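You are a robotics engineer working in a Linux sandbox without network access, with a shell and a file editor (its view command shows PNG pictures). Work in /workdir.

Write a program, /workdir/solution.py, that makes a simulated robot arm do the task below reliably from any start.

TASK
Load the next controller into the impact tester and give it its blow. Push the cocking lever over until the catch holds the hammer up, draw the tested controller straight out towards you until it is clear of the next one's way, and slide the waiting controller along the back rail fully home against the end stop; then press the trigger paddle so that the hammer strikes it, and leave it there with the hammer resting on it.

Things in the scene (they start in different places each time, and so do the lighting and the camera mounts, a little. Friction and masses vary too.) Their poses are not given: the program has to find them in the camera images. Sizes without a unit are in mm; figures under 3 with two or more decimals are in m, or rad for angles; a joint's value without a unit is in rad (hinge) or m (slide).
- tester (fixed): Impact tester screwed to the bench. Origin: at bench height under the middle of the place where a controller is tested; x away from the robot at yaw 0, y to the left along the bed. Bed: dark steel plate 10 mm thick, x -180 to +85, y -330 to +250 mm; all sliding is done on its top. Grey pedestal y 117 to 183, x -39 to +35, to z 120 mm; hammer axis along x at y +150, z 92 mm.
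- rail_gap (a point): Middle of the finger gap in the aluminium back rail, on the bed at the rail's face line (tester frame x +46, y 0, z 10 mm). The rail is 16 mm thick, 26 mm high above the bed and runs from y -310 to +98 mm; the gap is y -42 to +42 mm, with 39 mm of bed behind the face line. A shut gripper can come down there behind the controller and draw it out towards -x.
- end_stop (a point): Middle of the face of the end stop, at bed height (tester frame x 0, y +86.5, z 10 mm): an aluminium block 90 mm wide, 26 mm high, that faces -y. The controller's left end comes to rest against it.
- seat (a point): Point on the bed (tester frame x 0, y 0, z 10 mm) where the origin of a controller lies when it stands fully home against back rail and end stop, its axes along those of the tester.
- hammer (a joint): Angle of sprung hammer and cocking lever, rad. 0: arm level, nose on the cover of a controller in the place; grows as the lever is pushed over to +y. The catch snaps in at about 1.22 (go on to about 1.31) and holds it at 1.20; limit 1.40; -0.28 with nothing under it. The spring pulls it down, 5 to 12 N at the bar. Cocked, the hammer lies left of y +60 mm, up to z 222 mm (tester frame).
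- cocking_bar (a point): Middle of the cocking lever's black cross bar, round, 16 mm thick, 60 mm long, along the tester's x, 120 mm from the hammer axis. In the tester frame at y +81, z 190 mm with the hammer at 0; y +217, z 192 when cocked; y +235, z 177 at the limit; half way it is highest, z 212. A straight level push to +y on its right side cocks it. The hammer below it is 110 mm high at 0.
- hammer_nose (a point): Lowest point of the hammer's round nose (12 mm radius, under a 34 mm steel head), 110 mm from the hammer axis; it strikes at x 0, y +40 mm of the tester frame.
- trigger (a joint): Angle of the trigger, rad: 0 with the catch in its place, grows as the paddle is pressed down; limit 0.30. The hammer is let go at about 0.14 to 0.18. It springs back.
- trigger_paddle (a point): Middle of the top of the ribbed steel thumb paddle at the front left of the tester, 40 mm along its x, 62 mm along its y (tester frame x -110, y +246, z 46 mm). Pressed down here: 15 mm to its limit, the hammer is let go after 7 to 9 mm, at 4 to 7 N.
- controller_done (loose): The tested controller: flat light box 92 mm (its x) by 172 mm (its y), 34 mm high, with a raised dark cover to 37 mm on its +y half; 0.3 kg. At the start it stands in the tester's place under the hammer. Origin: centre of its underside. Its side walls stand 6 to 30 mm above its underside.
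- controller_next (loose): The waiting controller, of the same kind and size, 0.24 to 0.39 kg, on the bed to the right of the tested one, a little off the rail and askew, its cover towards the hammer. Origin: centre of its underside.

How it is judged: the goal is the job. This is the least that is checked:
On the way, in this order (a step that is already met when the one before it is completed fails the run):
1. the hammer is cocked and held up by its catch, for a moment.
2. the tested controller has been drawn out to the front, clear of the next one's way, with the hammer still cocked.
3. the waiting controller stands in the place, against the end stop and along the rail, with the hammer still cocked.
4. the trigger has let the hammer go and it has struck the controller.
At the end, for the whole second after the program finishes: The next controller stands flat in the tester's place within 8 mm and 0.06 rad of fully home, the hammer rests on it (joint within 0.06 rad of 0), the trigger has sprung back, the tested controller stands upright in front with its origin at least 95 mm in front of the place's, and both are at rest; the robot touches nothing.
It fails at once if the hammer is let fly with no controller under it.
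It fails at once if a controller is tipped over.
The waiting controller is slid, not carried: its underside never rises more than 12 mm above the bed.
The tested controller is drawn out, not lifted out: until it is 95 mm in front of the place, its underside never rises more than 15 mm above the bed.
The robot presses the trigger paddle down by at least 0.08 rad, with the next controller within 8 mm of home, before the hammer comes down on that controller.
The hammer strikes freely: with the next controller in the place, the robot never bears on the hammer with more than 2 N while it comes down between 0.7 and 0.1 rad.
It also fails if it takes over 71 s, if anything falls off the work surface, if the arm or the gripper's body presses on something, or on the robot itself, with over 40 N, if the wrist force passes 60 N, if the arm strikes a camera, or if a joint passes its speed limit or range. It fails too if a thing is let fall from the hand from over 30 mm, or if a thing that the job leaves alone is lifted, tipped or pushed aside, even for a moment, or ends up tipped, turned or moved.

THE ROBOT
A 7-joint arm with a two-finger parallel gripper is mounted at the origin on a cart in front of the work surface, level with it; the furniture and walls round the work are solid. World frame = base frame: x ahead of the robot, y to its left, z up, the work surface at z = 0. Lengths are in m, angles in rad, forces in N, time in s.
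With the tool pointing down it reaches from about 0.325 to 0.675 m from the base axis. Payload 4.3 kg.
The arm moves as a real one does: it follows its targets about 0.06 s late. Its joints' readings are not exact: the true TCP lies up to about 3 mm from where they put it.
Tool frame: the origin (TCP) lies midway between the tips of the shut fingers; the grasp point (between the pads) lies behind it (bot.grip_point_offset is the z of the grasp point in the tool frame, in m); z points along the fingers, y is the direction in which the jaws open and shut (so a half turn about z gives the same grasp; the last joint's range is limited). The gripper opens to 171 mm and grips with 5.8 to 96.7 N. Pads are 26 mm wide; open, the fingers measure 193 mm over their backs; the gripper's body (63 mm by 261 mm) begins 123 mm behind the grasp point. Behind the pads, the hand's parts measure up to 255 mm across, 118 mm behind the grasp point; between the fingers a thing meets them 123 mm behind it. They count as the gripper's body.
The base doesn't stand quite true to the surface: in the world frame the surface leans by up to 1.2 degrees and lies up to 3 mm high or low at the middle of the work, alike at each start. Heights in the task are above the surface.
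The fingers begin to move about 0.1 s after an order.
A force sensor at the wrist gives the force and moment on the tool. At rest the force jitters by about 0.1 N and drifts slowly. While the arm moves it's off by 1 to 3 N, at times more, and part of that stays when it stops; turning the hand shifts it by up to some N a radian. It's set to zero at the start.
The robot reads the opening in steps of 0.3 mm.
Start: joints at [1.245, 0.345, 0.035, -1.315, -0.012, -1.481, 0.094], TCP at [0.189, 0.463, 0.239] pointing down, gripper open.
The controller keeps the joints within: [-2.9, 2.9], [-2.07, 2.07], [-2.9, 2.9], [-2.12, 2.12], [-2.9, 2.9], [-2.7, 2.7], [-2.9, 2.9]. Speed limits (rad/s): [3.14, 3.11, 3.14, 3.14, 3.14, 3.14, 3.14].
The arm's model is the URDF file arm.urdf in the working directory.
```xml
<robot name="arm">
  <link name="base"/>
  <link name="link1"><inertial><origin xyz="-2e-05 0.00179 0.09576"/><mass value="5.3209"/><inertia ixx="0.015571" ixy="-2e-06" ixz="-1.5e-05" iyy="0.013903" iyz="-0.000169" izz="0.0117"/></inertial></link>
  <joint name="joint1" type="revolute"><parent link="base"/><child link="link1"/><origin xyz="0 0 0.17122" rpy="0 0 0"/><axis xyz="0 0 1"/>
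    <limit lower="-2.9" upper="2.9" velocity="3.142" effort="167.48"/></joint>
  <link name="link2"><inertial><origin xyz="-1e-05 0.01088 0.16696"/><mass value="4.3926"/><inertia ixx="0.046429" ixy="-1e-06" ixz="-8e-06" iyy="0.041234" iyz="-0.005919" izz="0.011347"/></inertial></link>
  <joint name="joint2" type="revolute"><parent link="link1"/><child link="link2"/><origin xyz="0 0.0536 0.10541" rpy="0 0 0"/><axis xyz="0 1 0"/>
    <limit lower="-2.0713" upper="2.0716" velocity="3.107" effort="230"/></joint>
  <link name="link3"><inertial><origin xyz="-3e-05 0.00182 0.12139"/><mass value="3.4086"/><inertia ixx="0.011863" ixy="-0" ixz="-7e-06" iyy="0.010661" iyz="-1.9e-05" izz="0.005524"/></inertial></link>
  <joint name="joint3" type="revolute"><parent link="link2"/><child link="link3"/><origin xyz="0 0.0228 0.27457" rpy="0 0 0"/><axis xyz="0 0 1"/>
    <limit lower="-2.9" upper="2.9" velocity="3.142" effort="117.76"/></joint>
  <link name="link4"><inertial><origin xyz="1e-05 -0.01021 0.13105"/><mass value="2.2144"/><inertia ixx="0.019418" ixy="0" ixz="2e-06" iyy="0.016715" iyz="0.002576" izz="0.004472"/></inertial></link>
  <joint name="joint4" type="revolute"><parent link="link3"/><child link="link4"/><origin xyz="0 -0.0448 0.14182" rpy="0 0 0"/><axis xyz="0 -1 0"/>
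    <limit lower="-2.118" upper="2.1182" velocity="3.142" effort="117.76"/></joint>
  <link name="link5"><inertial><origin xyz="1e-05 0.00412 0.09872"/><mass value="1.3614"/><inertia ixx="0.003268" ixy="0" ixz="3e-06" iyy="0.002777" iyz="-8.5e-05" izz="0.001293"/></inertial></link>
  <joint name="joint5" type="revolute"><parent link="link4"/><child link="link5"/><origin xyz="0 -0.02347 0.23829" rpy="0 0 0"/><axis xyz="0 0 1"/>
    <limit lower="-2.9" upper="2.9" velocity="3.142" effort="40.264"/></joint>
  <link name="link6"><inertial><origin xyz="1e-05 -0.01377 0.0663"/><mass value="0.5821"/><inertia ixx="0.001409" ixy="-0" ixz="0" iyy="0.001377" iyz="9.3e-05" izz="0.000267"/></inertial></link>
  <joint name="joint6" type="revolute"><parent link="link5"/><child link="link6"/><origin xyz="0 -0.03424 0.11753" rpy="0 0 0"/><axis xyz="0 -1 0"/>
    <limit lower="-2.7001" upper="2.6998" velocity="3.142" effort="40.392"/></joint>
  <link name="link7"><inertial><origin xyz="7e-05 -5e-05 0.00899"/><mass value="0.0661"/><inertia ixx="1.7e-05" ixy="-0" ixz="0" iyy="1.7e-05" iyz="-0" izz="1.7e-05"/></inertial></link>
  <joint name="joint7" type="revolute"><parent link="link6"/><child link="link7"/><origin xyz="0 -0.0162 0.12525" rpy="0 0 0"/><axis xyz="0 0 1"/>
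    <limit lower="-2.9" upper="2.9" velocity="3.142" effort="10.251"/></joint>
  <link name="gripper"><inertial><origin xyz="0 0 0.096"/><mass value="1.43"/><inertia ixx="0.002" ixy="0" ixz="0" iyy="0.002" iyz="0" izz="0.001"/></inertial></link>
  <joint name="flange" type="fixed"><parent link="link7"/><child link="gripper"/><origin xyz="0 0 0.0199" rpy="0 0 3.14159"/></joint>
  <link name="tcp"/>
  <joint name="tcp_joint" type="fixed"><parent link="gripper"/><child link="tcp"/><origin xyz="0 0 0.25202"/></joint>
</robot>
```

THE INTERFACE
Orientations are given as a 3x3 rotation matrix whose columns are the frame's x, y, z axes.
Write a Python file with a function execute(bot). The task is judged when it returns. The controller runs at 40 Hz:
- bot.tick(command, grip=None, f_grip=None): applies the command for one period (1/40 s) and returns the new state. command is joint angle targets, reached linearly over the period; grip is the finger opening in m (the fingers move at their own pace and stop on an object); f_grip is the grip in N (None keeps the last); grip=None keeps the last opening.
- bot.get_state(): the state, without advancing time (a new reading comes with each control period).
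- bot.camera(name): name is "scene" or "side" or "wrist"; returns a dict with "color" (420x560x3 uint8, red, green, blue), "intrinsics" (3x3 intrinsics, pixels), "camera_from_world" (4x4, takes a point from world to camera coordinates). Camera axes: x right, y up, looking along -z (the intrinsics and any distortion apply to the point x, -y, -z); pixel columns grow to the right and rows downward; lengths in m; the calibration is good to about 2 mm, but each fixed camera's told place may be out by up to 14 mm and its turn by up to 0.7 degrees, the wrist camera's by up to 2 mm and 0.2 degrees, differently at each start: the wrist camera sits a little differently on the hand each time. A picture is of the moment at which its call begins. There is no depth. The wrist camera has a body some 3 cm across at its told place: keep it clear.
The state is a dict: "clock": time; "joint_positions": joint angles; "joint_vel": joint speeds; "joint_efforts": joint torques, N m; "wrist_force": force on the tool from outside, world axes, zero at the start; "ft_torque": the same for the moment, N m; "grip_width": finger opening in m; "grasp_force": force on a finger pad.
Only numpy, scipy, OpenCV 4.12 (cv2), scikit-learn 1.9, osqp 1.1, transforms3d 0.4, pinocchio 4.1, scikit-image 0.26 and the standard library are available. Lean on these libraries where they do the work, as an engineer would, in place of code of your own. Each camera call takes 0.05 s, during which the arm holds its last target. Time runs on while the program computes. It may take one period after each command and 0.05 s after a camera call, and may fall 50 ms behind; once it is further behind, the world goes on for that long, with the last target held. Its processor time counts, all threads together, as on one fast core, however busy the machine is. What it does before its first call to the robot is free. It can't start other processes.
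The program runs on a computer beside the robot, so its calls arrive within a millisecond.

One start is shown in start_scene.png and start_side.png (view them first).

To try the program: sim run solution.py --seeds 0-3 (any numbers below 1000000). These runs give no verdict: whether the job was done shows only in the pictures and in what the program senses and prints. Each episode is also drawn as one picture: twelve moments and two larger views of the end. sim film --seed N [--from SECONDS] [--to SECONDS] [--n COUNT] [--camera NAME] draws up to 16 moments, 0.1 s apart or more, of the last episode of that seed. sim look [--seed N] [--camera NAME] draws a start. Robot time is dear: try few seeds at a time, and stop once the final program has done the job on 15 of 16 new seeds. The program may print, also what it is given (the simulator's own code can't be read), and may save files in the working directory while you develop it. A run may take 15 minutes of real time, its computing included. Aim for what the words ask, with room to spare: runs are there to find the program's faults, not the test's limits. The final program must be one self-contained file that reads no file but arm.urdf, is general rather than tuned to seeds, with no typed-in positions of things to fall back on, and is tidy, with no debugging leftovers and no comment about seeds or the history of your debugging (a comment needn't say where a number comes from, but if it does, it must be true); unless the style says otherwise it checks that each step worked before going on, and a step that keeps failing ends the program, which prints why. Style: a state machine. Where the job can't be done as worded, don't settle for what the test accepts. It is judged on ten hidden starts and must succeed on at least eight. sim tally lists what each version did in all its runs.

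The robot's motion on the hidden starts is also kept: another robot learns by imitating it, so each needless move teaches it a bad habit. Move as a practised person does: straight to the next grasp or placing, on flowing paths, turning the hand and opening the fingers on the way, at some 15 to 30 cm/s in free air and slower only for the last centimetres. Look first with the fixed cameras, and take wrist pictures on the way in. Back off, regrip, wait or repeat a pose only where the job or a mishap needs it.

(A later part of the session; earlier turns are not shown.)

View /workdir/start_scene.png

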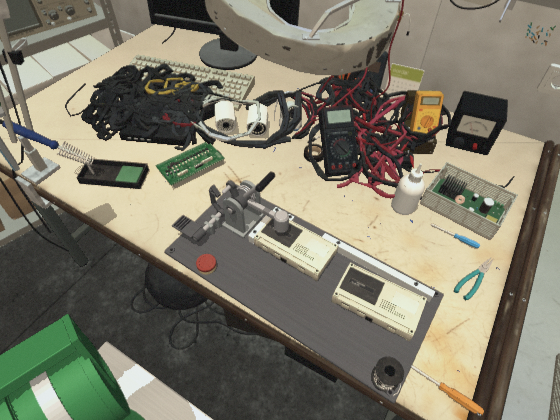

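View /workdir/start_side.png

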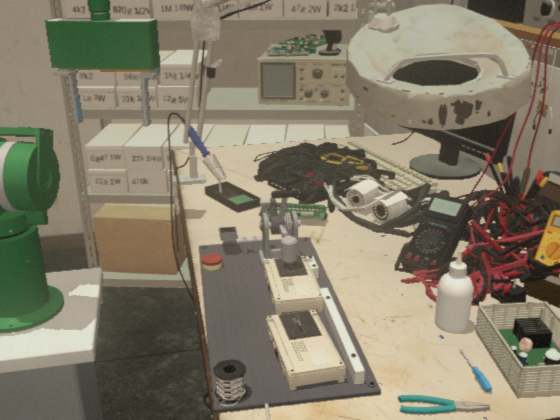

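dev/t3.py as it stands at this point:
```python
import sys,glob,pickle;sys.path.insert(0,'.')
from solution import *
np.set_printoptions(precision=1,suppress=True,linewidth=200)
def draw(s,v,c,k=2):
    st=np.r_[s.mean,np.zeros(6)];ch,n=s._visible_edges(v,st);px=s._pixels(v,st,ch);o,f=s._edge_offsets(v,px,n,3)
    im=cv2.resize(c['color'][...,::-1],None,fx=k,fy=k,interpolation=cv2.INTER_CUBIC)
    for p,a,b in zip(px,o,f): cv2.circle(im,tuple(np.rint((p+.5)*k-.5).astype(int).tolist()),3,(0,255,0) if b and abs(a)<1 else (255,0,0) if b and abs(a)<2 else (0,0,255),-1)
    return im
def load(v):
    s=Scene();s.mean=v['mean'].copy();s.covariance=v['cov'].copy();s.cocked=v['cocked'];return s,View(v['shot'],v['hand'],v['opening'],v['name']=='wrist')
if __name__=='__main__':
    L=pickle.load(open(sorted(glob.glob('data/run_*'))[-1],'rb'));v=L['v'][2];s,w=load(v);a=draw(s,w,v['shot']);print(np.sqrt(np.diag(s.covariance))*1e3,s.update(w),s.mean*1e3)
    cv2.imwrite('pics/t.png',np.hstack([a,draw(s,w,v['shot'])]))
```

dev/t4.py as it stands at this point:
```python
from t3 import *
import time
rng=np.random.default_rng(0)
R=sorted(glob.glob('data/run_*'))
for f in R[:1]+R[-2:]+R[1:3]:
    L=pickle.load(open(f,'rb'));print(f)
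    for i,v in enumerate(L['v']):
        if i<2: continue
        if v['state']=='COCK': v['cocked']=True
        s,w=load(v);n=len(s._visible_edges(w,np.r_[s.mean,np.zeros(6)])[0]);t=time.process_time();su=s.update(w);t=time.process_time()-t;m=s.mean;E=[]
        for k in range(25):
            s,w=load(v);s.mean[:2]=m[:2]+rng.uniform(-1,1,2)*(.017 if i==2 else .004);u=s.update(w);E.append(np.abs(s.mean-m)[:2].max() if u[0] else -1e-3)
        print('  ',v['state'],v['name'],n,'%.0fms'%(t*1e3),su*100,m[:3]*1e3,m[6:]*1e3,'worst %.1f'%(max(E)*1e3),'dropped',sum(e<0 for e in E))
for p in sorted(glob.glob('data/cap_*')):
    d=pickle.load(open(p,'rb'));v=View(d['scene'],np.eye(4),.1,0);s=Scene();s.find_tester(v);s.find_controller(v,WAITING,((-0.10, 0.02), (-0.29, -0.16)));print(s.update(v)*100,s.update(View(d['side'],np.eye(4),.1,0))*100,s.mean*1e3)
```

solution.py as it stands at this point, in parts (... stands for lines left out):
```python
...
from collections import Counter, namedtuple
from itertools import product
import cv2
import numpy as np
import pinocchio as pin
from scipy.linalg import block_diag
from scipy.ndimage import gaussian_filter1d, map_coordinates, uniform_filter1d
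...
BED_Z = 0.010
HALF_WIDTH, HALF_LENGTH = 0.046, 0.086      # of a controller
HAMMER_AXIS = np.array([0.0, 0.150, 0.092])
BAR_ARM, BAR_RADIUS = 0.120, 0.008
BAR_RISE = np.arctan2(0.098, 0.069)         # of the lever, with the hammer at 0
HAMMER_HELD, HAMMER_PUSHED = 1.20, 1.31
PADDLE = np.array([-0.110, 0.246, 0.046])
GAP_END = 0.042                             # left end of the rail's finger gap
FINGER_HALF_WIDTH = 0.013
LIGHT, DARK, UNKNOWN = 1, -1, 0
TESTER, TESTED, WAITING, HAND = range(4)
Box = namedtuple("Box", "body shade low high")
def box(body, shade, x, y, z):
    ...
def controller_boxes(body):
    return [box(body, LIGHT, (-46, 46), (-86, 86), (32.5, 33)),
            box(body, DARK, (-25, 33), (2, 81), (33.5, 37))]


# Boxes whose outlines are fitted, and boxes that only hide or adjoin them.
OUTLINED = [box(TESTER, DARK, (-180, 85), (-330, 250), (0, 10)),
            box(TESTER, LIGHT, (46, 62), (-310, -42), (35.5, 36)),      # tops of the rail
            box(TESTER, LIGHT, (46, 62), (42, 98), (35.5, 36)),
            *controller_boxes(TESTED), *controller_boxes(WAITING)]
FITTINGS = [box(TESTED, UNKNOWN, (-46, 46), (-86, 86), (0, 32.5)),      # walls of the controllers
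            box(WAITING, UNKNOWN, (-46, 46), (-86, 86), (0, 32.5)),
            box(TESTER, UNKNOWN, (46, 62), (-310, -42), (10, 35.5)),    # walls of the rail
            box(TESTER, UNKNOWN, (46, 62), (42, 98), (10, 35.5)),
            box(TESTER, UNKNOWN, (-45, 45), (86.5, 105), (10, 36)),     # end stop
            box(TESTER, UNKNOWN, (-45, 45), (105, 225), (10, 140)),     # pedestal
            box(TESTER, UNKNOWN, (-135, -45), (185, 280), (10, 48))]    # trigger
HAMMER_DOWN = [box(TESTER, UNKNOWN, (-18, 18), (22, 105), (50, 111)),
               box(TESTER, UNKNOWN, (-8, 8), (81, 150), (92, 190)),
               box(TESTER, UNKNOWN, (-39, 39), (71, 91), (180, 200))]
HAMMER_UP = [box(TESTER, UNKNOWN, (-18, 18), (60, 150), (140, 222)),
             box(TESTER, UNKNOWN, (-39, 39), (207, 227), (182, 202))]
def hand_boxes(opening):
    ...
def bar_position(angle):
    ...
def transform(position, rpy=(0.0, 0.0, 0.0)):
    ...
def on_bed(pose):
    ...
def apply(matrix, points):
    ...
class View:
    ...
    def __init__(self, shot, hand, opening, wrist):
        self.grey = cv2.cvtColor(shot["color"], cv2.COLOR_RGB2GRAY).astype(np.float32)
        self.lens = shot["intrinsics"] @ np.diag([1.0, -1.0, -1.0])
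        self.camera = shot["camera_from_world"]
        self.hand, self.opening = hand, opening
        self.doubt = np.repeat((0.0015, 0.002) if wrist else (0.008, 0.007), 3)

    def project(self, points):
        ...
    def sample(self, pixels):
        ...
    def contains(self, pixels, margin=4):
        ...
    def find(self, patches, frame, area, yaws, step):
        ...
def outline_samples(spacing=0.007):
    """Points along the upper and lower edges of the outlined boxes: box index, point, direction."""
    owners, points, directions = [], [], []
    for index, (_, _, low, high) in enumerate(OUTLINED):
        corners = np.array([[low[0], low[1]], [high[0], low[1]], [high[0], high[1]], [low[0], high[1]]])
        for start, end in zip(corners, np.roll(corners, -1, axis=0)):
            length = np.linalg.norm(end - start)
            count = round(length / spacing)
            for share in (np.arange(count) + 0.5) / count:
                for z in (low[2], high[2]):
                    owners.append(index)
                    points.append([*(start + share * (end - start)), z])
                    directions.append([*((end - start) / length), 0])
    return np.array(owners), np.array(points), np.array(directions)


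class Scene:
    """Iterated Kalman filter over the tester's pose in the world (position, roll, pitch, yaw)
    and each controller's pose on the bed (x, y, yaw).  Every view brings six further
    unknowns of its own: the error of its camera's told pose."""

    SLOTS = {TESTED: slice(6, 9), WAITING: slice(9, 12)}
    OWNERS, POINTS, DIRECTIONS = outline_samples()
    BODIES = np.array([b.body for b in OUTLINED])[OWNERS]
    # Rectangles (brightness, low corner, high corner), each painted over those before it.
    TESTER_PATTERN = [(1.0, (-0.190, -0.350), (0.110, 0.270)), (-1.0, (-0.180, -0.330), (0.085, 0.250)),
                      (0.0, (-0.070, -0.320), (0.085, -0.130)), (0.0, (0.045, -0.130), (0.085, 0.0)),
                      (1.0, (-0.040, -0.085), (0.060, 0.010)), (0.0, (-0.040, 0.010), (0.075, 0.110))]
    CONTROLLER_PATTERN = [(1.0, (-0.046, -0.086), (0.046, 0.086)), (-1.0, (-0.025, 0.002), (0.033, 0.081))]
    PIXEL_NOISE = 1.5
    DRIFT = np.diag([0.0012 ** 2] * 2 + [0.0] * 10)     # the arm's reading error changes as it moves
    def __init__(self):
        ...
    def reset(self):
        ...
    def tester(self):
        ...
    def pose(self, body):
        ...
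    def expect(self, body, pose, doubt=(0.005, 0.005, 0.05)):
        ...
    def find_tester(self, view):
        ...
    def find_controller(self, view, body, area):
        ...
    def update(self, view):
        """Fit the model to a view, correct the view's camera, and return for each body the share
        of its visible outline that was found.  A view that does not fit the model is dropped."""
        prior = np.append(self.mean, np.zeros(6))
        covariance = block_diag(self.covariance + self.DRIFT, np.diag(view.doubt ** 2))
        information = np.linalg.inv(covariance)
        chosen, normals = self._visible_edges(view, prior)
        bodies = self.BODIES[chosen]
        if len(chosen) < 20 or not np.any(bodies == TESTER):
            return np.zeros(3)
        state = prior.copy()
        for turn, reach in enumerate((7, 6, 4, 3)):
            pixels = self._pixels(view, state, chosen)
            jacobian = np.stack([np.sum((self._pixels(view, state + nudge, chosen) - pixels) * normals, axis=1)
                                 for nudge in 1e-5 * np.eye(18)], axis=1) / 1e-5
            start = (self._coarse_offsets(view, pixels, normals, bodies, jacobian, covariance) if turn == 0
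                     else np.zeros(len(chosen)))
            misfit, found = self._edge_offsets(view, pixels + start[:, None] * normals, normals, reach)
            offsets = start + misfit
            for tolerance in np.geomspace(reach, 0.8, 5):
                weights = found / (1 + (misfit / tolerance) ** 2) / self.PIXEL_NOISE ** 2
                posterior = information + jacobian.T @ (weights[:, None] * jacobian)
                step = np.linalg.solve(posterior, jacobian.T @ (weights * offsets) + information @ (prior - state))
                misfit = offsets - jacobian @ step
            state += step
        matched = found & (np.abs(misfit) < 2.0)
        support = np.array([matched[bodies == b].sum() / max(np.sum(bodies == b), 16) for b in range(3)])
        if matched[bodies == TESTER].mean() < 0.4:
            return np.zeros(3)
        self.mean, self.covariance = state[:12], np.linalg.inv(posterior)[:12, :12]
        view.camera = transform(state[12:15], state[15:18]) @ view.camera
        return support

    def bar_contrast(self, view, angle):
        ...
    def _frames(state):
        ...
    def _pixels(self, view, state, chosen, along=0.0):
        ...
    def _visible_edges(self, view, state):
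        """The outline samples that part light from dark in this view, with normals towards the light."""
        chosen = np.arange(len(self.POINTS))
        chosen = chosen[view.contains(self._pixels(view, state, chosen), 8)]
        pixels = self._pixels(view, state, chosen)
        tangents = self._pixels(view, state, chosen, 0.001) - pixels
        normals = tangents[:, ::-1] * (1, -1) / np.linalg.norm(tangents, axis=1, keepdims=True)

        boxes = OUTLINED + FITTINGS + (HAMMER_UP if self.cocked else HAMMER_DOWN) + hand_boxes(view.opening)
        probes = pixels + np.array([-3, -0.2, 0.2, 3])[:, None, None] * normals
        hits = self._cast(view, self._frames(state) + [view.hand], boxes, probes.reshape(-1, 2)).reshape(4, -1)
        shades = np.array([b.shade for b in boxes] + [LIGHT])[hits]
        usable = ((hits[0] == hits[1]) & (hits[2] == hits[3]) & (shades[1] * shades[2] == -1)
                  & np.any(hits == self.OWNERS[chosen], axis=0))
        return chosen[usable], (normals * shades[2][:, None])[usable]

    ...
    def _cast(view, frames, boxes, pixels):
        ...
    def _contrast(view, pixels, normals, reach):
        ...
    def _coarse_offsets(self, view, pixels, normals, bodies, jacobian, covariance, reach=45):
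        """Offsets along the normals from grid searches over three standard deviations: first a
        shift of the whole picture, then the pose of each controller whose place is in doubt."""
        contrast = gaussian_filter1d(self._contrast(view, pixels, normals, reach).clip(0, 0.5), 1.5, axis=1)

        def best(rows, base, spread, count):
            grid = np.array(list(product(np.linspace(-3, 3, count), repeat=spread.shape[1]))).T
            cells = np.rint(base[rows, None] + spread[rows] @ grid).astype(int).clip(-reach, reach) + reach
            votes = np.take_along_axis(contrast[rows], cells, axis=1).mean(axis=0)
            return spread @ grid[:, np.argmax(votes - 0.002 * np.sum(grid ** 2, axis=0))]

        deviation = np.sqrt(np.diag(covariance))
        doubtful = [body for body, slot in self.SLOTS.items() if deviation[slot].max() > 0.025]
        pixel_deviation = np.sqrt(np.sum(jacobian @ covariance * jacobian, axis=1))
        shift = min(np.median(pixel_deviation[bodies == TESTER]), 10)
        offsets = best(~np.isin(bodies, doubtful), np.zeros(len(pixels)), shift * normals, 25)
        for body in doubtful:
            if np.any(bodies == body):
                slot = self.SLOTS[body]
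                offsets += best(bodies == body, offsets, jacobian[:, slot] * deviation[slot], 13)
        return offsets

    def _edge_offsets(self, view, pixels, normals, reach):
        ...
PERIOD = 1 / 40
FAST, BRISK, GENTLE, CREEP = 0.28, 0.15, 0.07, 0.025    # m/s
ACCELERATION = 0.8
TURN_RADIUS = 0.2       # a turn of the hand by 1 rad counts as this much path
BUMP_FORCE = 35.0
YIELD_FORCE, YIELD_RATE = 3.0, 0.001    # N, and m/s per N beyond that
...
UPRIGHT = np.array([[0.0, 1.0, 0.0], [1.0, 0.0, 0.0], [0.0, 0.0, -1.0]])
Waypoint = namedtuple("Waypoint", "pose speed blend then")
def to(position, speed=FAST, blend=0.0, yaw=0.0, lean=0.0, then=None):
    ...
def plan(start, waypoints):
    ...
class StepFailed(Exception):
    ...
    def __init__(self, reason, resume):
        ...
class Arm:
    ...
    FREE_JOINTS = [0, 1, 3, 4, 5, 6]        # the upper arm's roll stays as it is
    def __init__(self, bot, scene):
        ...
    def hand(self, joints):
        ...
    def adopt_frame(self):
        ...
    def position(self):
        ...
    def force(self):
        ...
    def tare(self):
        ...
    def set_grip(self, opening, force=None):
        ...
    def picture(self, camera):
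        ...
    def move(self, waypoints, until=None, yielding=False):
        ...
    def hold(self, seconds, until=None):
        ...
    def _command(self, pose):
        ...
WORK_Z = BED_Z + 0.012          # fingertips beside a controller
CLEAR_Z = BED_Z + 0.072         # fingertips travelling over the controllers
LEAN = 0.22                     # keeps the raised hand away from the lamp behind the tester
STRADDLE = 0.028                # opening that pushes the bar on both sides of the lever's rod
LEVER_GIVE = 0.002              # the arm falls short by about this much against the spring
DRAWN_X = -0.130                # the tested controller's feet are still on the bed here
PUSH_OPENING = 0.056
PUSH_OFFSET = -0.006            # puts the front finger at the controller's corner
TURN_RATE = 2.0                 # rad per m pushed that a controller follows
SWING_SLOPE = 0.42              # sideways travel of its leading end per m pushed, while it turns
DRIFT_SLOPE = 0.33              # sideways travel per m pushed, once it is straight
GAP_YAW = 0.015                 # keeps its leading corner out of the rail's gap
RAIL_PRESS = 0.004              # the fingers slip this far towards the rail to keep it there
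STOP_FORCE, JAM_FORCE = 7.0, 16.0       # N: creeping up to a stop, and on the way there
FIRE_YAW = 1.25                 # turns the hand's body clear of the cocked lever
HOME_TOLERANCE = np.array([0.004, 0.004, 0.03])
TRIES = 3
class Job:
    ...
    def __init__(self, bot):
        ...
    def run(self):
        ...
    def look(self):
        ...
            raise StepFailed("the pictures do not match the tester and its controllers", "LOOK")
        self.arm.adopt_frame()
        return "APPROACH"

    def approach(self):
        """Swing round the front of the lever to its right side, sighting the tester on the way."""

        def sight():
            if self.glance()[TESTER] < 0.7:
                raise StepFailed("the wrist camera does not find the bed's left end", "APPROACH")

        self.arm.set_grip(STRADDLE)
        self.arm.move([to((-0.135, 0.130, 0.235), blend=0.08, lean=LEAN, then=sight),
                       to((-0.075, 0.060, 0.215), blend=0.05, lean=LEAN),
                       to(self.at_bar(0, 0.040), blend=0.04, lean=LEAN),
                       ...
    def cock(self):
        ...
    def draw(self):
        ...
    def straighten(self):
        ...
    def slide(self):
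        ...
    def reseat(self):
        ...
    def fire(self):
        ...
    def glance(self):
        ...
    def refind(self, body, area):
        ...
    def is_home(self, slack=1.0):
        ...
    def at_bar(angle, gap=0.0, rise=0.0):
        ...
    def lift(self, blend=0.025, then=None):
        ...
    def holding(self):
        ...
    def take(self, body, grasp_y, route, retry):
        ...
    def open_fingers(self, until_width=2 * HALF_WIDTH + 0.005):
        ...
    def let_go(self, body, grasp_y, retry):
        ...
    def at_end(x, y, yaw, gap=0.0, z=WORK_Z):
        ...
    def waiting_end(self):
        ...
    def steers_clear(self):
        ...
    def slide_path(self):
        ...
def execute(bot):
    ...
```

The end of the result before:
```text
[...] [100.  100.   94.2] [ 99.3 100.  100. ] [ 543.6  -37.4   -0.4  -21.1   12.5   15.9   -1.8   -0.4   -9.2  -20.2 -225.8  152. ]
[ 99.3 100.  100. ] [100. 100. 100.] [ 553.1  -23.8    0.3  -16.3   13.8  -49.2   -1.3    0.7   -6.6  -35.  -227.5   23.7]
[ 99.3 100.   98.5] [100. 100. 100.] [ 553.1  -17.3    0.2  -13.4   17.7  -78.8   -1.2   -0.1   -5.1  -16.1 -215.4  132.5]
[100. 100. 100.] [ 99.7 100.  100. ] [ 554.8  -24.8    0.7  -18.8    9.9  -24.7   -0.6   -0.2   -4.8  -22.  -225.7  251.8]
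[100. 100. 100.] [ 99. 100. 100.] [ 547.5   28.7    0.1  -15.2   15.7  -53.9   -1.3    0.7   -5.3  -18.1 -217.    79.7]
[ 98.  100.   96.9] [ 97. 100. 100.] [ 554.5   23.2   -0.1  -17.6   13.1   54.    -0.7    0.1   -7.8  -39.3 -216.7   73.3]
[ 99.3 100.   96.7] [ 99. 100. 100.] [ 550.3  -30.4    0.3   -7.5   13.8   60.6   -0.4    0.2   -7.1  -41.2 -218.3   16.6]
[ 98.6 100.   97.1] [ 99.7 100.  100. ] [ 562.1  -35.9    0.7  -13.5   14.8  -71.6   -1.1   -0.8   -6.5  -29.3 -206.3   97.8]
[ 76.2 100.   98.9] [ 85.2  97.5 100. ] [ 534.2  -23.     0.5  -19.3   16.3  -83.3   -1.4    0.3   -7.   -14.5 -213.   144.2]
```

```bash
cd /workdir; sim run solution.py --seeds 300-307 | grep -v printed | sed 's/(forces smoothed.*limit)//'
```

```text
seed 300: ran (19.15 s, 0.05 s of it while the program computed)
  peaks : {'wrist_N': 15.61, 'joint_speed': 0.27}
    Done: the next controller is home and has had its blow.
seed 301: ran (3.98 s, 0.05 s of it while the program computed)
  peaks : {'wrist_N': 4.16, 'joint_speed': 0.34}
    APPROACH failed: the wrist camera does not find the bed's left end.
    APPROACH failed: the wrist camera does not find the bed's left end.
    APPROACH failed: the wrist camera does not find the bed's left end.
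    Giving up in APPROACH.
seed 302: ran (19.45 s, 0.05 s of it while the program computed)
  peaks : {'wrist_N': 16.25, 'joint_speed': 0.4}
    Done: the next controller is home and has had its blow.
seed 303: ran (19.12 s, 0.05 s of it while the program computed)
  peaks : {'wrist_N': 16.59, 'joint_speed': 0.29}
    Done: the next controller is home and has had its blow.
seed 304: ran (21.3 s, 0.05 s of it while the program computed)
  peaks : {'wrist_N': 15.78, 'joint_speed': 0.29}
    Done: the next controller is home and has had its blow.
seed 305: ran (19.0 s, 0.05 s of it while the program computed)
  peaks : {'wrist_N': 16.72, 'joint_speed': 0.29}
    Done: the next controller is home and has had its blow.
seed 306: ran (3.95 s, 0.05 s of it while the program computed)
  peaks : {'wrist_N': 4.26, 'joint_speed': 0.35}
    APPROACH failed: the wrist camera does not find the bed's left end.
    APPROACH failed: the wrist camera does not find the bed's left end.
    APPROACH failed: the wrist camera does not find the bed's left end.
    Giving up in APPROACH.
seed 307: ran (21.6 s)
  peaks : {'wrist_N': 16.75, 'joint_speed': 0.32}
    Done: the next controller is home and has had its blow.
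seed 300 drawn, picture: /workdir/pics/film_41_300.png
seed 301 drawn, picture: /workdir/pics/film_41_301.png
seed 302 drawn, picture: /workdir/pics/film_41_302.png
seed 303 drawn, picture: /workdir/pics/film_41_303.png
seed 304 drawn, picture: /workdir/pics/film_41_304.png
seed 305 drawn, picture: /workdir/pics/film_41_305.png
seed 306 drawn, picture: /workdir/pics/film_41_306.png
seed 307 drawn, picture: /workdir/pics/film_41_307.png
8 run
```

```bash
cd /workdir; cat solution.py dev/wrap.py > dev/run.py; sim run dev/run.py --seeds 301,306; python - <<'E'
import sys;sys.path.insert(0,'dev')
from t3 import *
R=[]
for f in sorted(glob.glob('data/run_*'))[-2:]:
    L=pickle.load(open(f,'rb'));v=L['v'][2];s,w=load(v);a=draw(s,w,v['shot']);print(s.update(w),s.mean*1e3);R.append(np.hstack([a,draw(s,w,v['shot'])])[:640])
cv2.imwrite('pics/t.png',np.vstack(R))
E
```

View /workdir/pics/t.png

```text
seed 301: ran (4.03 s)
  peaks (forces smoothed over 0.04 s; joint_speed as a share of its limit): {'wrist_N': 4.16, 'joint_speed': 0.34}
  printed:
    > LOOK 0.00
        scene [ 91.2  90.9 100. ] [ 553.8  -47.     0.2   -7.2   10.6   79.4   -1.2    0.2   -5.   -41.5 -214.1  162.3]
        side [ 92.9 100.  100. ] [ 550.5  -41.8    0.4  -15.6   16.4   84.6   -0.6    0.    -7.7  -41.8 -214.4  161.8]
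    > APPROACH 0.10
        wrist [61.8  0.   0. ] [ 541.8  -50.3    0.6  -17.5   20.4   80.1   -0.6   -0.1   -7.1  -41.8 -214.4  162.1]
    APPROACH failed: the wrist camera does not find the bed's left end.
    > APPROACH 1.93
        wrist [64.3  0.   0. ] [ 541.1  -50.5    0.6  -17.9   21.9   76.2   -0.7   -0.1   -6.8  -41.8 -214.4  162.4]
    APPROACH failed: the wrist camera does not find the bed's left end.
    > APPROACH 2.25
        wrist [65.9  0.   0. ] [ 540.8  -50.6    0.6  -18.2   22.7   74.2   -0.7   -0.1   -6.7  -41.8 -214.4  162.5]
    APPROACH failed: the wrist camera does not find the bed's left end.
    Giving up in APPROACH.
    F  APPROACH [ 3.8 -6.5 -1.6] maxq7 1.31
seed 306: ran (4.0 s)
  peaks (forces smoothed over 0.04 s; joint_speed as a share of its limit): {'wrist_N': 4.21, 'joint_speed': 0.35}
  printed:
    > LOOK 0.00
        scene [ 82.3 100.   98.9] [ 536.3  -41.2   -0.2   -9.2    5.8   80.7   -0.8    0.5   -4.4  -41.3 -215.2  280.7]
        side [ 92.8 100.  100. ] [ 530.9  -45.6   -0.   -15.6   15.5   76.5   -0.6    0.1   -7.8  -42.2 -215.5  276.2]
    > APPROACH 0.10
        wrist [0. 0. 0.] [ 530.9  -45.6   -0.   -15.6   15.5   76.5   -0.6    0.1   -7.8  -42.2 -215.5  276.2]
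    APPROACH failed: the wrist camera does not find the bed's left end.
    > APPROACH 1.90
        wrist [40.  0.  0.] [ 534.6  -41.2    1.   -13.7   15.2   71.8   -0.6    0.1   -7.4  -42.2 -215.5  276.7]
    APPROACH failed: the wrist camera does not find the bed's left end.
    > APPROACH 2.23
        wrist [0. 0. 0.] [ 534.6  -41.2    1.   -13.7   15.2   71.8   -0.6    0.1   -7.4  -42.2 -215.5  276.7]
    APPROACH failed: the wrist camera does not find the bed's left end.
    Giving up in APPROACH.
    F  APPROACH [-2.7 -4.5 -1.6] maxq7 1.28
seed 301 drawn, picture: /workdir/pics/film_43_301.png
seed 306 drawn, picture: /workdir/pics/film_43_306.png
2 run
[0. 0. 0.] [ 530.9  -45.6   -0.   -15.6   15.5   76.5   -0.6    0.1   -7.8  -42.2 -215.5  276.2]
[0.6 0.  0. ] [ 541.8  -50.3    0.6  -17.5   20.4   80.1   -0.6   -0.1   -7.1  -41.8 -214.4  162.1]
```

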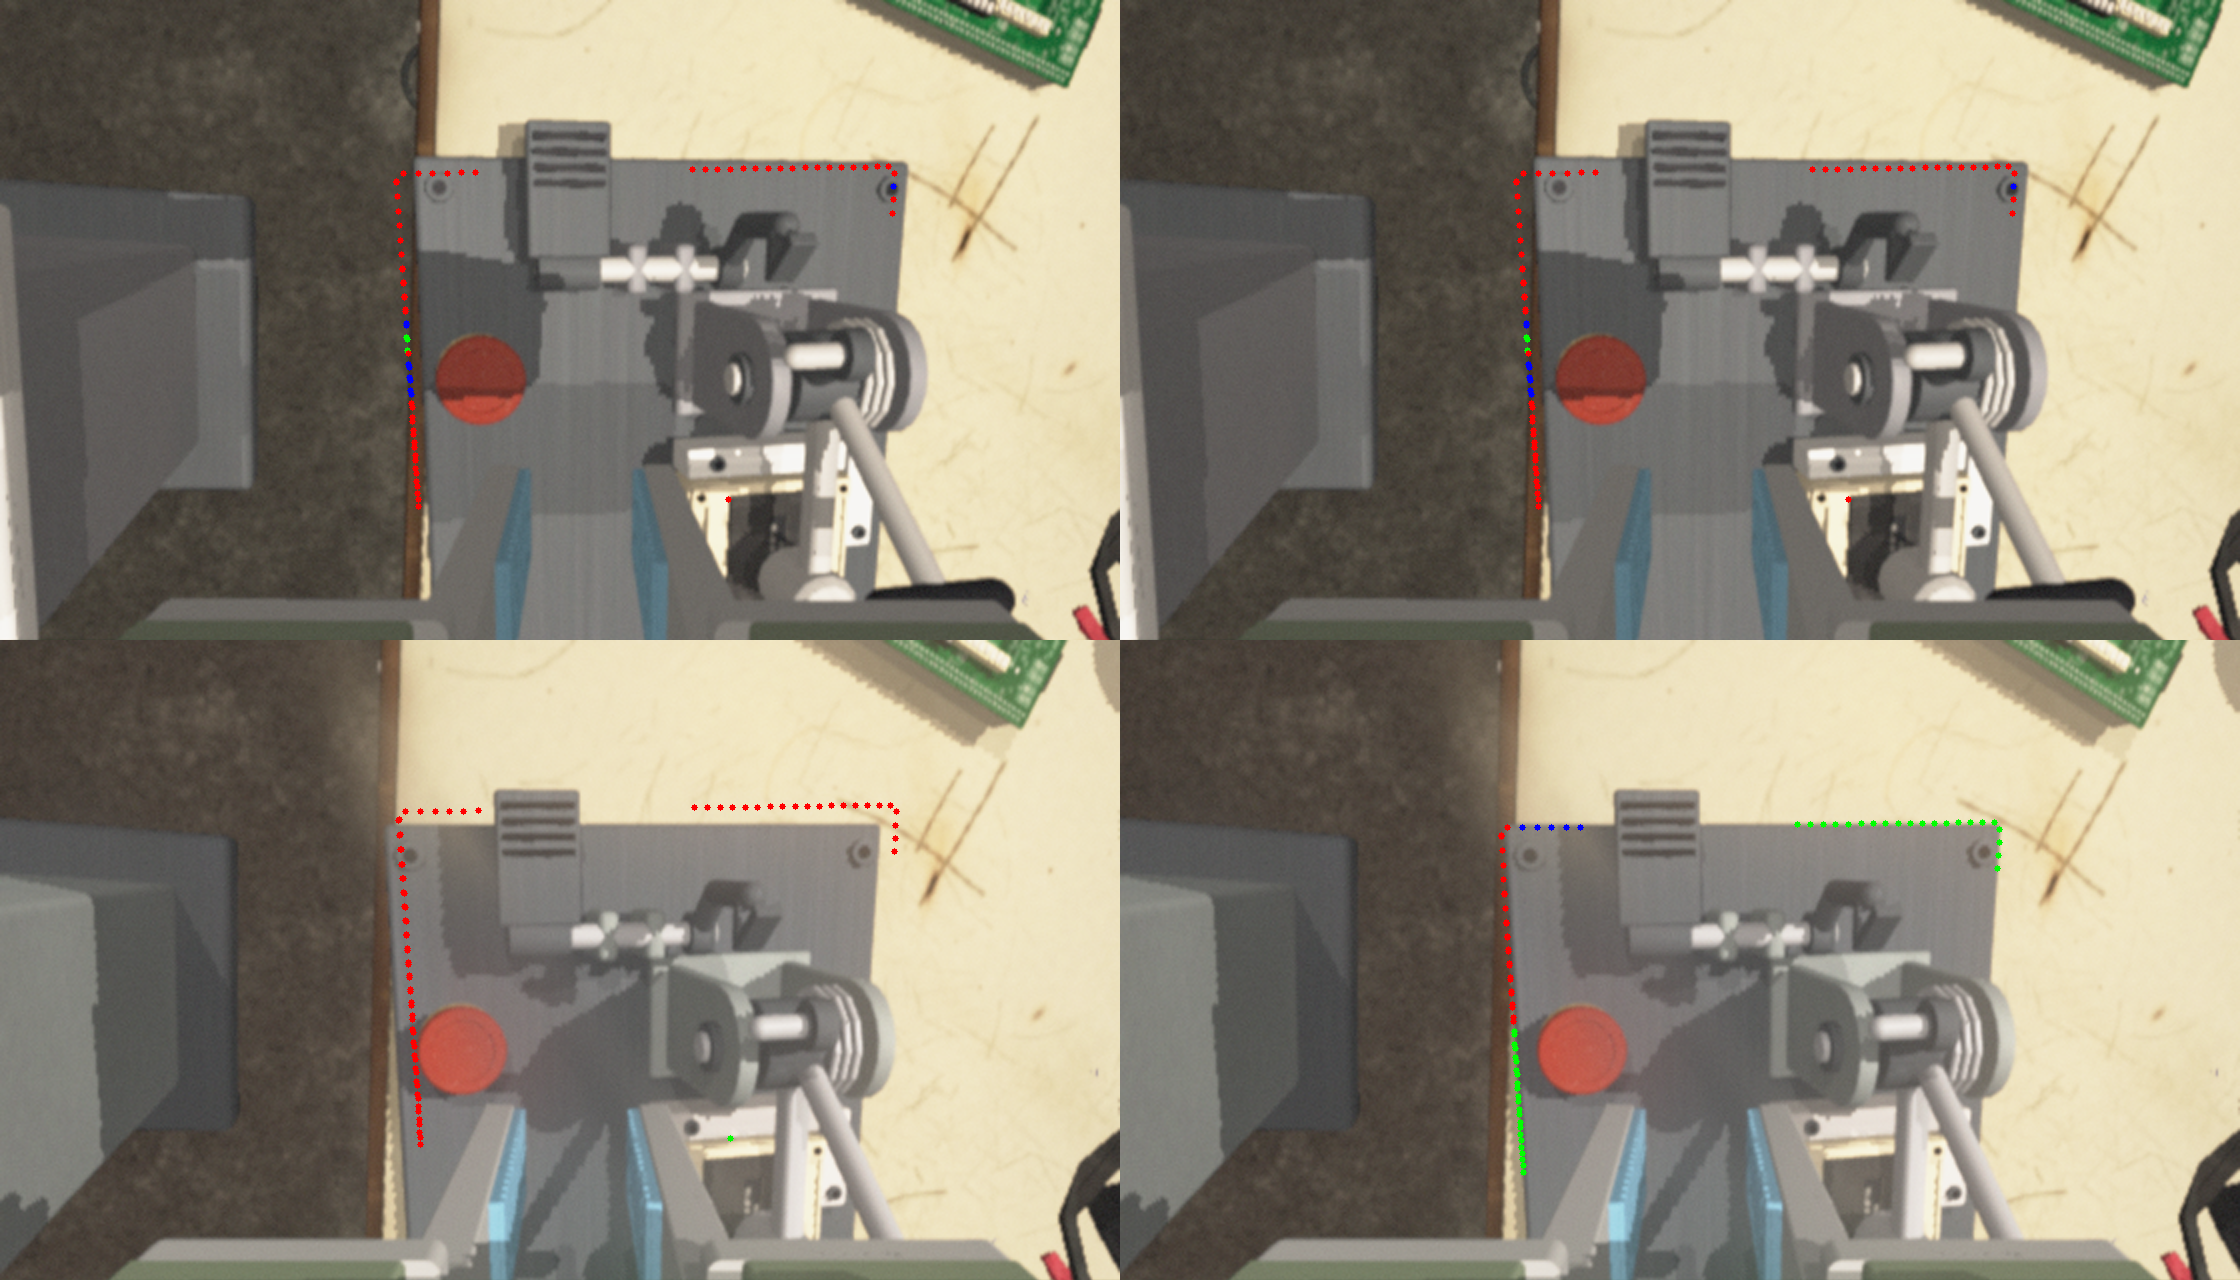

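```bash
cd /workdir; python - <<'E'
s=open('solution.py').read()
def rep(a,b):
    global s
    assert s.count(a)==1,a
    s=s.replace(a,b)
rep("self.hand, self.opening = hand, opening","self.hand, self.opening, self.wrist = hand, opening, wrist")
rep('''    # Rectangles (bri''','''    # The bed's front edge may overhang the bench and lose its light background: the fixed
    # views use what shows of it, the wrist views none, and no check counts on it.
    FRONT_EDGE = (OWNERS == 0) & np.isclose(POINTS[:, 0], OUTLINED[0].low[0])
    # Rectangles (bri''')
rep('''        chosen = np.arange(len(self.POINTS))
''','''        chosen = np.flatnonzero(~(self.FRONT_EDGE & view.wrist))
''')
rep('''        bodies = self.BODIES[chosen]
        if len(chosen) < 20 or not np.any(bodies == TESTER):
''','''        bodies = self.BODIES[chosen]
        counted = [(bodies == body) & ~self.FRONT_EDGE[chosen] for body in (TESTER, TESTED, WAITING)]
        if counted[TESTER].sum() < 6:
''')
rep('''        support = np.array([matched[bodies == b].sum() / max(np.sum(bodies == b), 16) for b in range(3)])
        if matched[bodies == TESTER].mean() < 0.4:
''','''        support = np.array([matched[rows].sum() / max(rows.sum(), 16) for rows in counted])
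        if matched[counted[TESTER]].mean() < 0.4:
''')
rep('''        pixel_deviation = np.sqrt(np.sum(jacobian @ covariance * jacobian, axis=1))
        shift = min(np.median(pixel_deviation[bodies == TESTER]), 10)
        offsets = best(~np.isin(bodies, doubtful), np.zeros(len(pixels)), shift * normals, 25)
''','''        sure = ~np.isin(bodies, doubtful)
        to_shift = np.linalg.lstsq(normals[sure], jacobian[sure], rcond=0.1)[0]
        variances, axes = np.linalg.eigh(to_shift @ covariance @ to_shift.T)
        offsets = best(sure, np.zeros(len(pixels)), normals @ axes * np.sqrt(variances.clip(1, 100)), 25)
''')
rep('''            box(TESTER, UNKNOWN, (-45, 45), (105, 225), (10, 140)),     # pedestal
''','''            box(TESTER, UNKNOWN, (-42, 40), (105, 186), (10, 124)),     # pedestal
            box(TESTER, UNKNOWN, (-32, -8), (186, 225), (10, 135)),     # catch
''')
rep('''        def sight():
            if self.glance()[TESTER] < 0.7:''','''        def sight():
            if self.glance()[TESTER] < 0.6:''')
rep("to(self.at_bar(0, 0.040), blend=0.04, lean=LEAN),","to(self.at_bar(0, 0.040), blend=0.04, lean=LEAN, then=self.glance),")
open('solution.py','w').write(s)
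s=open('dev/t4.py').read()
s=s.replace("R[:1]+R[-2:]+R[1:3]","R[:1]+R[-4:]").replace(".1,0)",".1,False)")
s+='''
print('hook views after a tight first sighting')
for f in R[1:-4]:
    L=pickle.load(open(f,'rb'));v=L['v'][2];s,w=load(v)
    m=L['v'][4]['mean'] if len(L['v'])>4 else np.r_[.5504,-.005,v['mean'][2:]];E=[]
    for k in range(25):
        s,w=load(v);s.covariance[:2,:]=0;s.covariance[:,:2]=0;s.covariance[0,0]=s.covariance[1,1]=.002**2;s.mean[:2]=m[:2]+rng.uniform(-1,1,2)*.004;u=s.update(w);E.append(np.abs(s.mean-m)[:2].max())
    print(u*100,'%.1f'%(max(E)*1e3))
'''
open('dev/t4.py','w').write(s)
E
python dev/t4.py
```

```text
data/run_1799221429362664528.pkl
   APPROACH wrist 35 9ms [100.   12.5   0. ] [547.9 -44.1   0.3] [  -0.9    0.8   -4.4  -26.  -206.1   -1.8] worst 2.9 dropped 0
   APPROACH wrist 62 6ms [100. 100.   0.] [548.6 -43.6   0.4] [  -1.3   -0.1   -4.   -26.  -206.1   -1.5] worst 1.7 dropped 0
   COCK wrist 32 5ms [100.   0.   0.] [547.9 -43.6  -0.7] [  -1.2   -0.2   -5.5  -25.9 -206.2   -1.4] worst 2.6 dropped 0
   DRAW wrist 121 7ms [100. 100.   0.] [549.3 -43.8  -0.2] [  -1.5   -0.6   -5.3  -26.  -206.2   -1.3] worst 2.1 dropped 0
   SLIDE wrist 98 1ms [0. 0. 0.] [549.4 -43.7  -0.2] [-130.    -0.1    0.   -26.  -206.3   -1.3] worst -1.0 dropped 25
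   SLIDE wrist 180 9ms [ 92.9   0.  100. ] [551.8 -43.6   0.1] [-130.    -0.1    0.   -26.  -207.    -1.6] worst 3.1 dropped 0
   SLIDE wrist 85 8ms [100.   93.8  97.6] [551.5 -43.9   0.1] [-129.5   -3.5    0.4   -0.6    1.1    0.9] worst 3.5 dropped 0
   FIRE scene 281 55ms [ 95.5  95.5 100. ] [551.3 -44.5   0.2] [-129.3   -2.7    4.4   -0.6    1.6    2. ] worst 4.3 dropped 0
   FIRE scene 281 47ms [ 93.9  95.5 100. ] [551.1 -44.9   0.3] [-129.3   -2.5    6.2   -0.6    1.7    1.5] worst 4.1 dropped 0
data/run_1799221974914797877.pkl
   APPROACH wrist 35 30ms [81.8  6.2  0. ] [558.1 -16.8  -0. ] [  -1.3   -0.4   -9.   -15.3 -205.9  166.9] worst 4.0 dropped 0
   COCK wrist 32 5ms [100.   0.   0.] [556.9 -16.    0.1] [  -1.3   -0.5   -8.7  -15.3 -205.9  167.4] worst 2.7 dropped 0
   DRAW wrist 92 7ms [100. 100.   0.] [558.  -16.6  -1.1] [  -1.7   -1.4   -6.4  -15.3 -206.   167.5] worst 2.8 dropped 0
   SLIDE wrist 169 8ms [ 95.8   0.  100. ] [560.7 -15.5  -1.3] [-131.1   -2.6    0.   -15.3 -206.8  165.3] worst 2.9 dropped 0
   SLIDE wrist 89 8ms [100.   93.8 100. ] [560.2 -15.7  -1.3] [-131.3   -2.9    1.1    0.     0.3    1.1] worst 2.8 dropped 0
   FIRE scene 277 74ms [ 98.5 100.  100. ] [560.4 -15.7  -1.3] [-131.6   -1.9    3.9   -0.4    2.   -11.4] worst 4.0 dropped 0
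data/run_1799221976753737962.pkl
   APPROACH wrist 36 30ms [97.  12.5  0. ] [548.5  -5.5  -0.1] [  -1.1    0.6   -8.6  -40.5 -219.1   69.6] worst 4.0 dropped 0
   COCK wrist 32 5ms [100.   0.   0.] [548.6  -4.   -0.1] [  -1.3    0.4   -4.   -40.5 -219.2   69.9] worst 2.9 dropped 0
   DRAW wrist 92 6ms [100. 100.   0.] [549.   -3.6  -1.6] [  -1.3   -1.5   -6.4  -40.5 -219.3   70. ] worst 3.0 dropped 0
   SLIDE wrist 183 8ms [94.5  0.  92.7] [551.2  -3.2  -1.9] [-130.9   -0.9    0.   -40.4 -220.1   69.3] worst 2.8 dropped 0
   SLIDE wrist 88 7ms [100.   93.8 100. ] [550.7  -3.2  -1.7] [-131.7   -1.1    3.6   -1.2    0.7    4.6] worst 2.6 dropped 0
   FIRE scene 293 42ms [100.   95.5 100. ] [550.7  -3.3  -1.7] [-131.9   -0.1    8.    -1.5    2.7   -5. ] worst 3.7 dropped 0
data/run_1799222089353684100.pkl
   APPROACH wrist 34 29ms [81.8  6.2  0. ] [535.7 -41.4   0.4] [  -0.6   -0.    -6.9  -42.2 -215.5  276.8] worst 2.0 dropped 0
   APPROACH wrist 33 5ms [81.8  0.   0. ] [536.4 -41.    0.3] [  -0.6    0.2   -7.3  -42.2 -215.5  276.8] worst 1.0 dropped 0
   APPROACH wrist 33 6ms [81.8  0.   0. ] [535.  -40.9   1.1] [  -0.7    0.2   -7.1  -42.1 -215.5  277. ] worst 2.2 dropped 0
data/run_1799222089553542933.pkl
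   APPROACH wrist 34 6ms [93.9  0.   0. ] [542.6 -50.3  -0.2] [  -0.6   -0.1   -7.2  -41.8 -214.4  162. ] worst 4.5 dropped 0
   APPROACH wrist 33 6ms [97.  0.  0.] [541.4 -50.5   0.4] [  -0.7   -0.1   -6.9  -41.8 -214.4  162.3] worst 2.1 dropped 0
   APPROACH wrist 33 5ms [97.  0.  0.] [540.9 -50.6   0.5] [  -0.7   -0.1   -6.7  -41.8 -214.4  162.5] worst 2.6 dropped 0
[ 95.4 100.   95.6] [100. 100. 100.] [ 556.5   28.6   -0.4  -12.2   13.9   87.6   -0.8   -0.4   -7.8  -25.8 -227.9  154.5]
[ 97.  100.   98.3] [ 99.6 100.  100. ] [ 549.5  -39.4    0.4   -8.8   21.   -96.6   -0.8    1.    -4.9  -25.9 -206.    -2.1]
[ 97.  100.   96.7] [ 98.7 100.  100. ] [ 544.7  -28.1    0.2   -8.8   14.6  -78.2   -1.3    1.3   -0.   -34.  -211.3   42.3]
[100.  100.   94.2] [ 99.5 100.  100. ] [ 543.6  -37.5   -0.3  -21.1   12.7   16.    -1.8   -0.4   -9.1  -20.2 -225.8  151.9]
[ 98.5 100.  100. ] [100. 100. 100.] [ 553.   -23.8    0.3  -16.    13.8  -49.1   -1.4    0.6   -6.6  -35.  -227.5   23.7]
[ 98.5 100.   97.1] [100. 100. 100.] [ 553.1  -17.3    0.2  -13.2   17.6  -78.8   -1.2   -0.1   -5.2  -16.2 -215.4  130.4]
[100. 100. 100.] [100. 100. 100.] [ 554.7  -24.9    0.7  -18.8   10.   -24.7   -0.7   -0.3   -4.9  -22.  -225.7  251.8]
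[100. 100. 100.] [ 97.8 100.  100. ] [ 547.5   28.8    0.1  -15.    15.8  -53.8   -1.3    0.7   -5.4  -18.1 -217.    79.7]
[ 98.5 100.   96.9] [ 99.1 100.  100. ] [ 554.5   23.1   -0.1  -17.7   13.2   54.1   -0.7    0.1   -7.7  -39.3 -216.7   73.3]
[ 98.5 100.   96.7] [ 98.6 100.  100. ] [ 550.3  -30.5    0.3   -7.5   13.9   60.6   -0.4    0.2   -7.1  -41.2 -218.3   16.6]
[ 97.  100.   97.1] [ 99.6 100.  100. ] [ 562.   -36.     0.7  -13.5   14.9  -71.6   -1.1   -0.8   -6.4  -29.3 -206.3   97.8]
[ 96.9 100.  100. ] [ 97.8  97.6 100. ] [ 534.1  -23.     0.5  -19.2   16.2  -83.2   -1.4    0.3   -5.1  -14.5 -213.   144.3]
hook views after a tight first sighting
[100. 100.   0.] 3.7
[100.   87.5   0. ] 3.7
[100. 100.   0.] 1.7
[100. 100.   0.] 2.3
[100. 100.   0.] 3.9
[100. 100.   0.] 3.9
[100. 100.   0.] 2.6
[100. 100.   0.] 2.4
[92.9 87.5  0. ] 3.9
```

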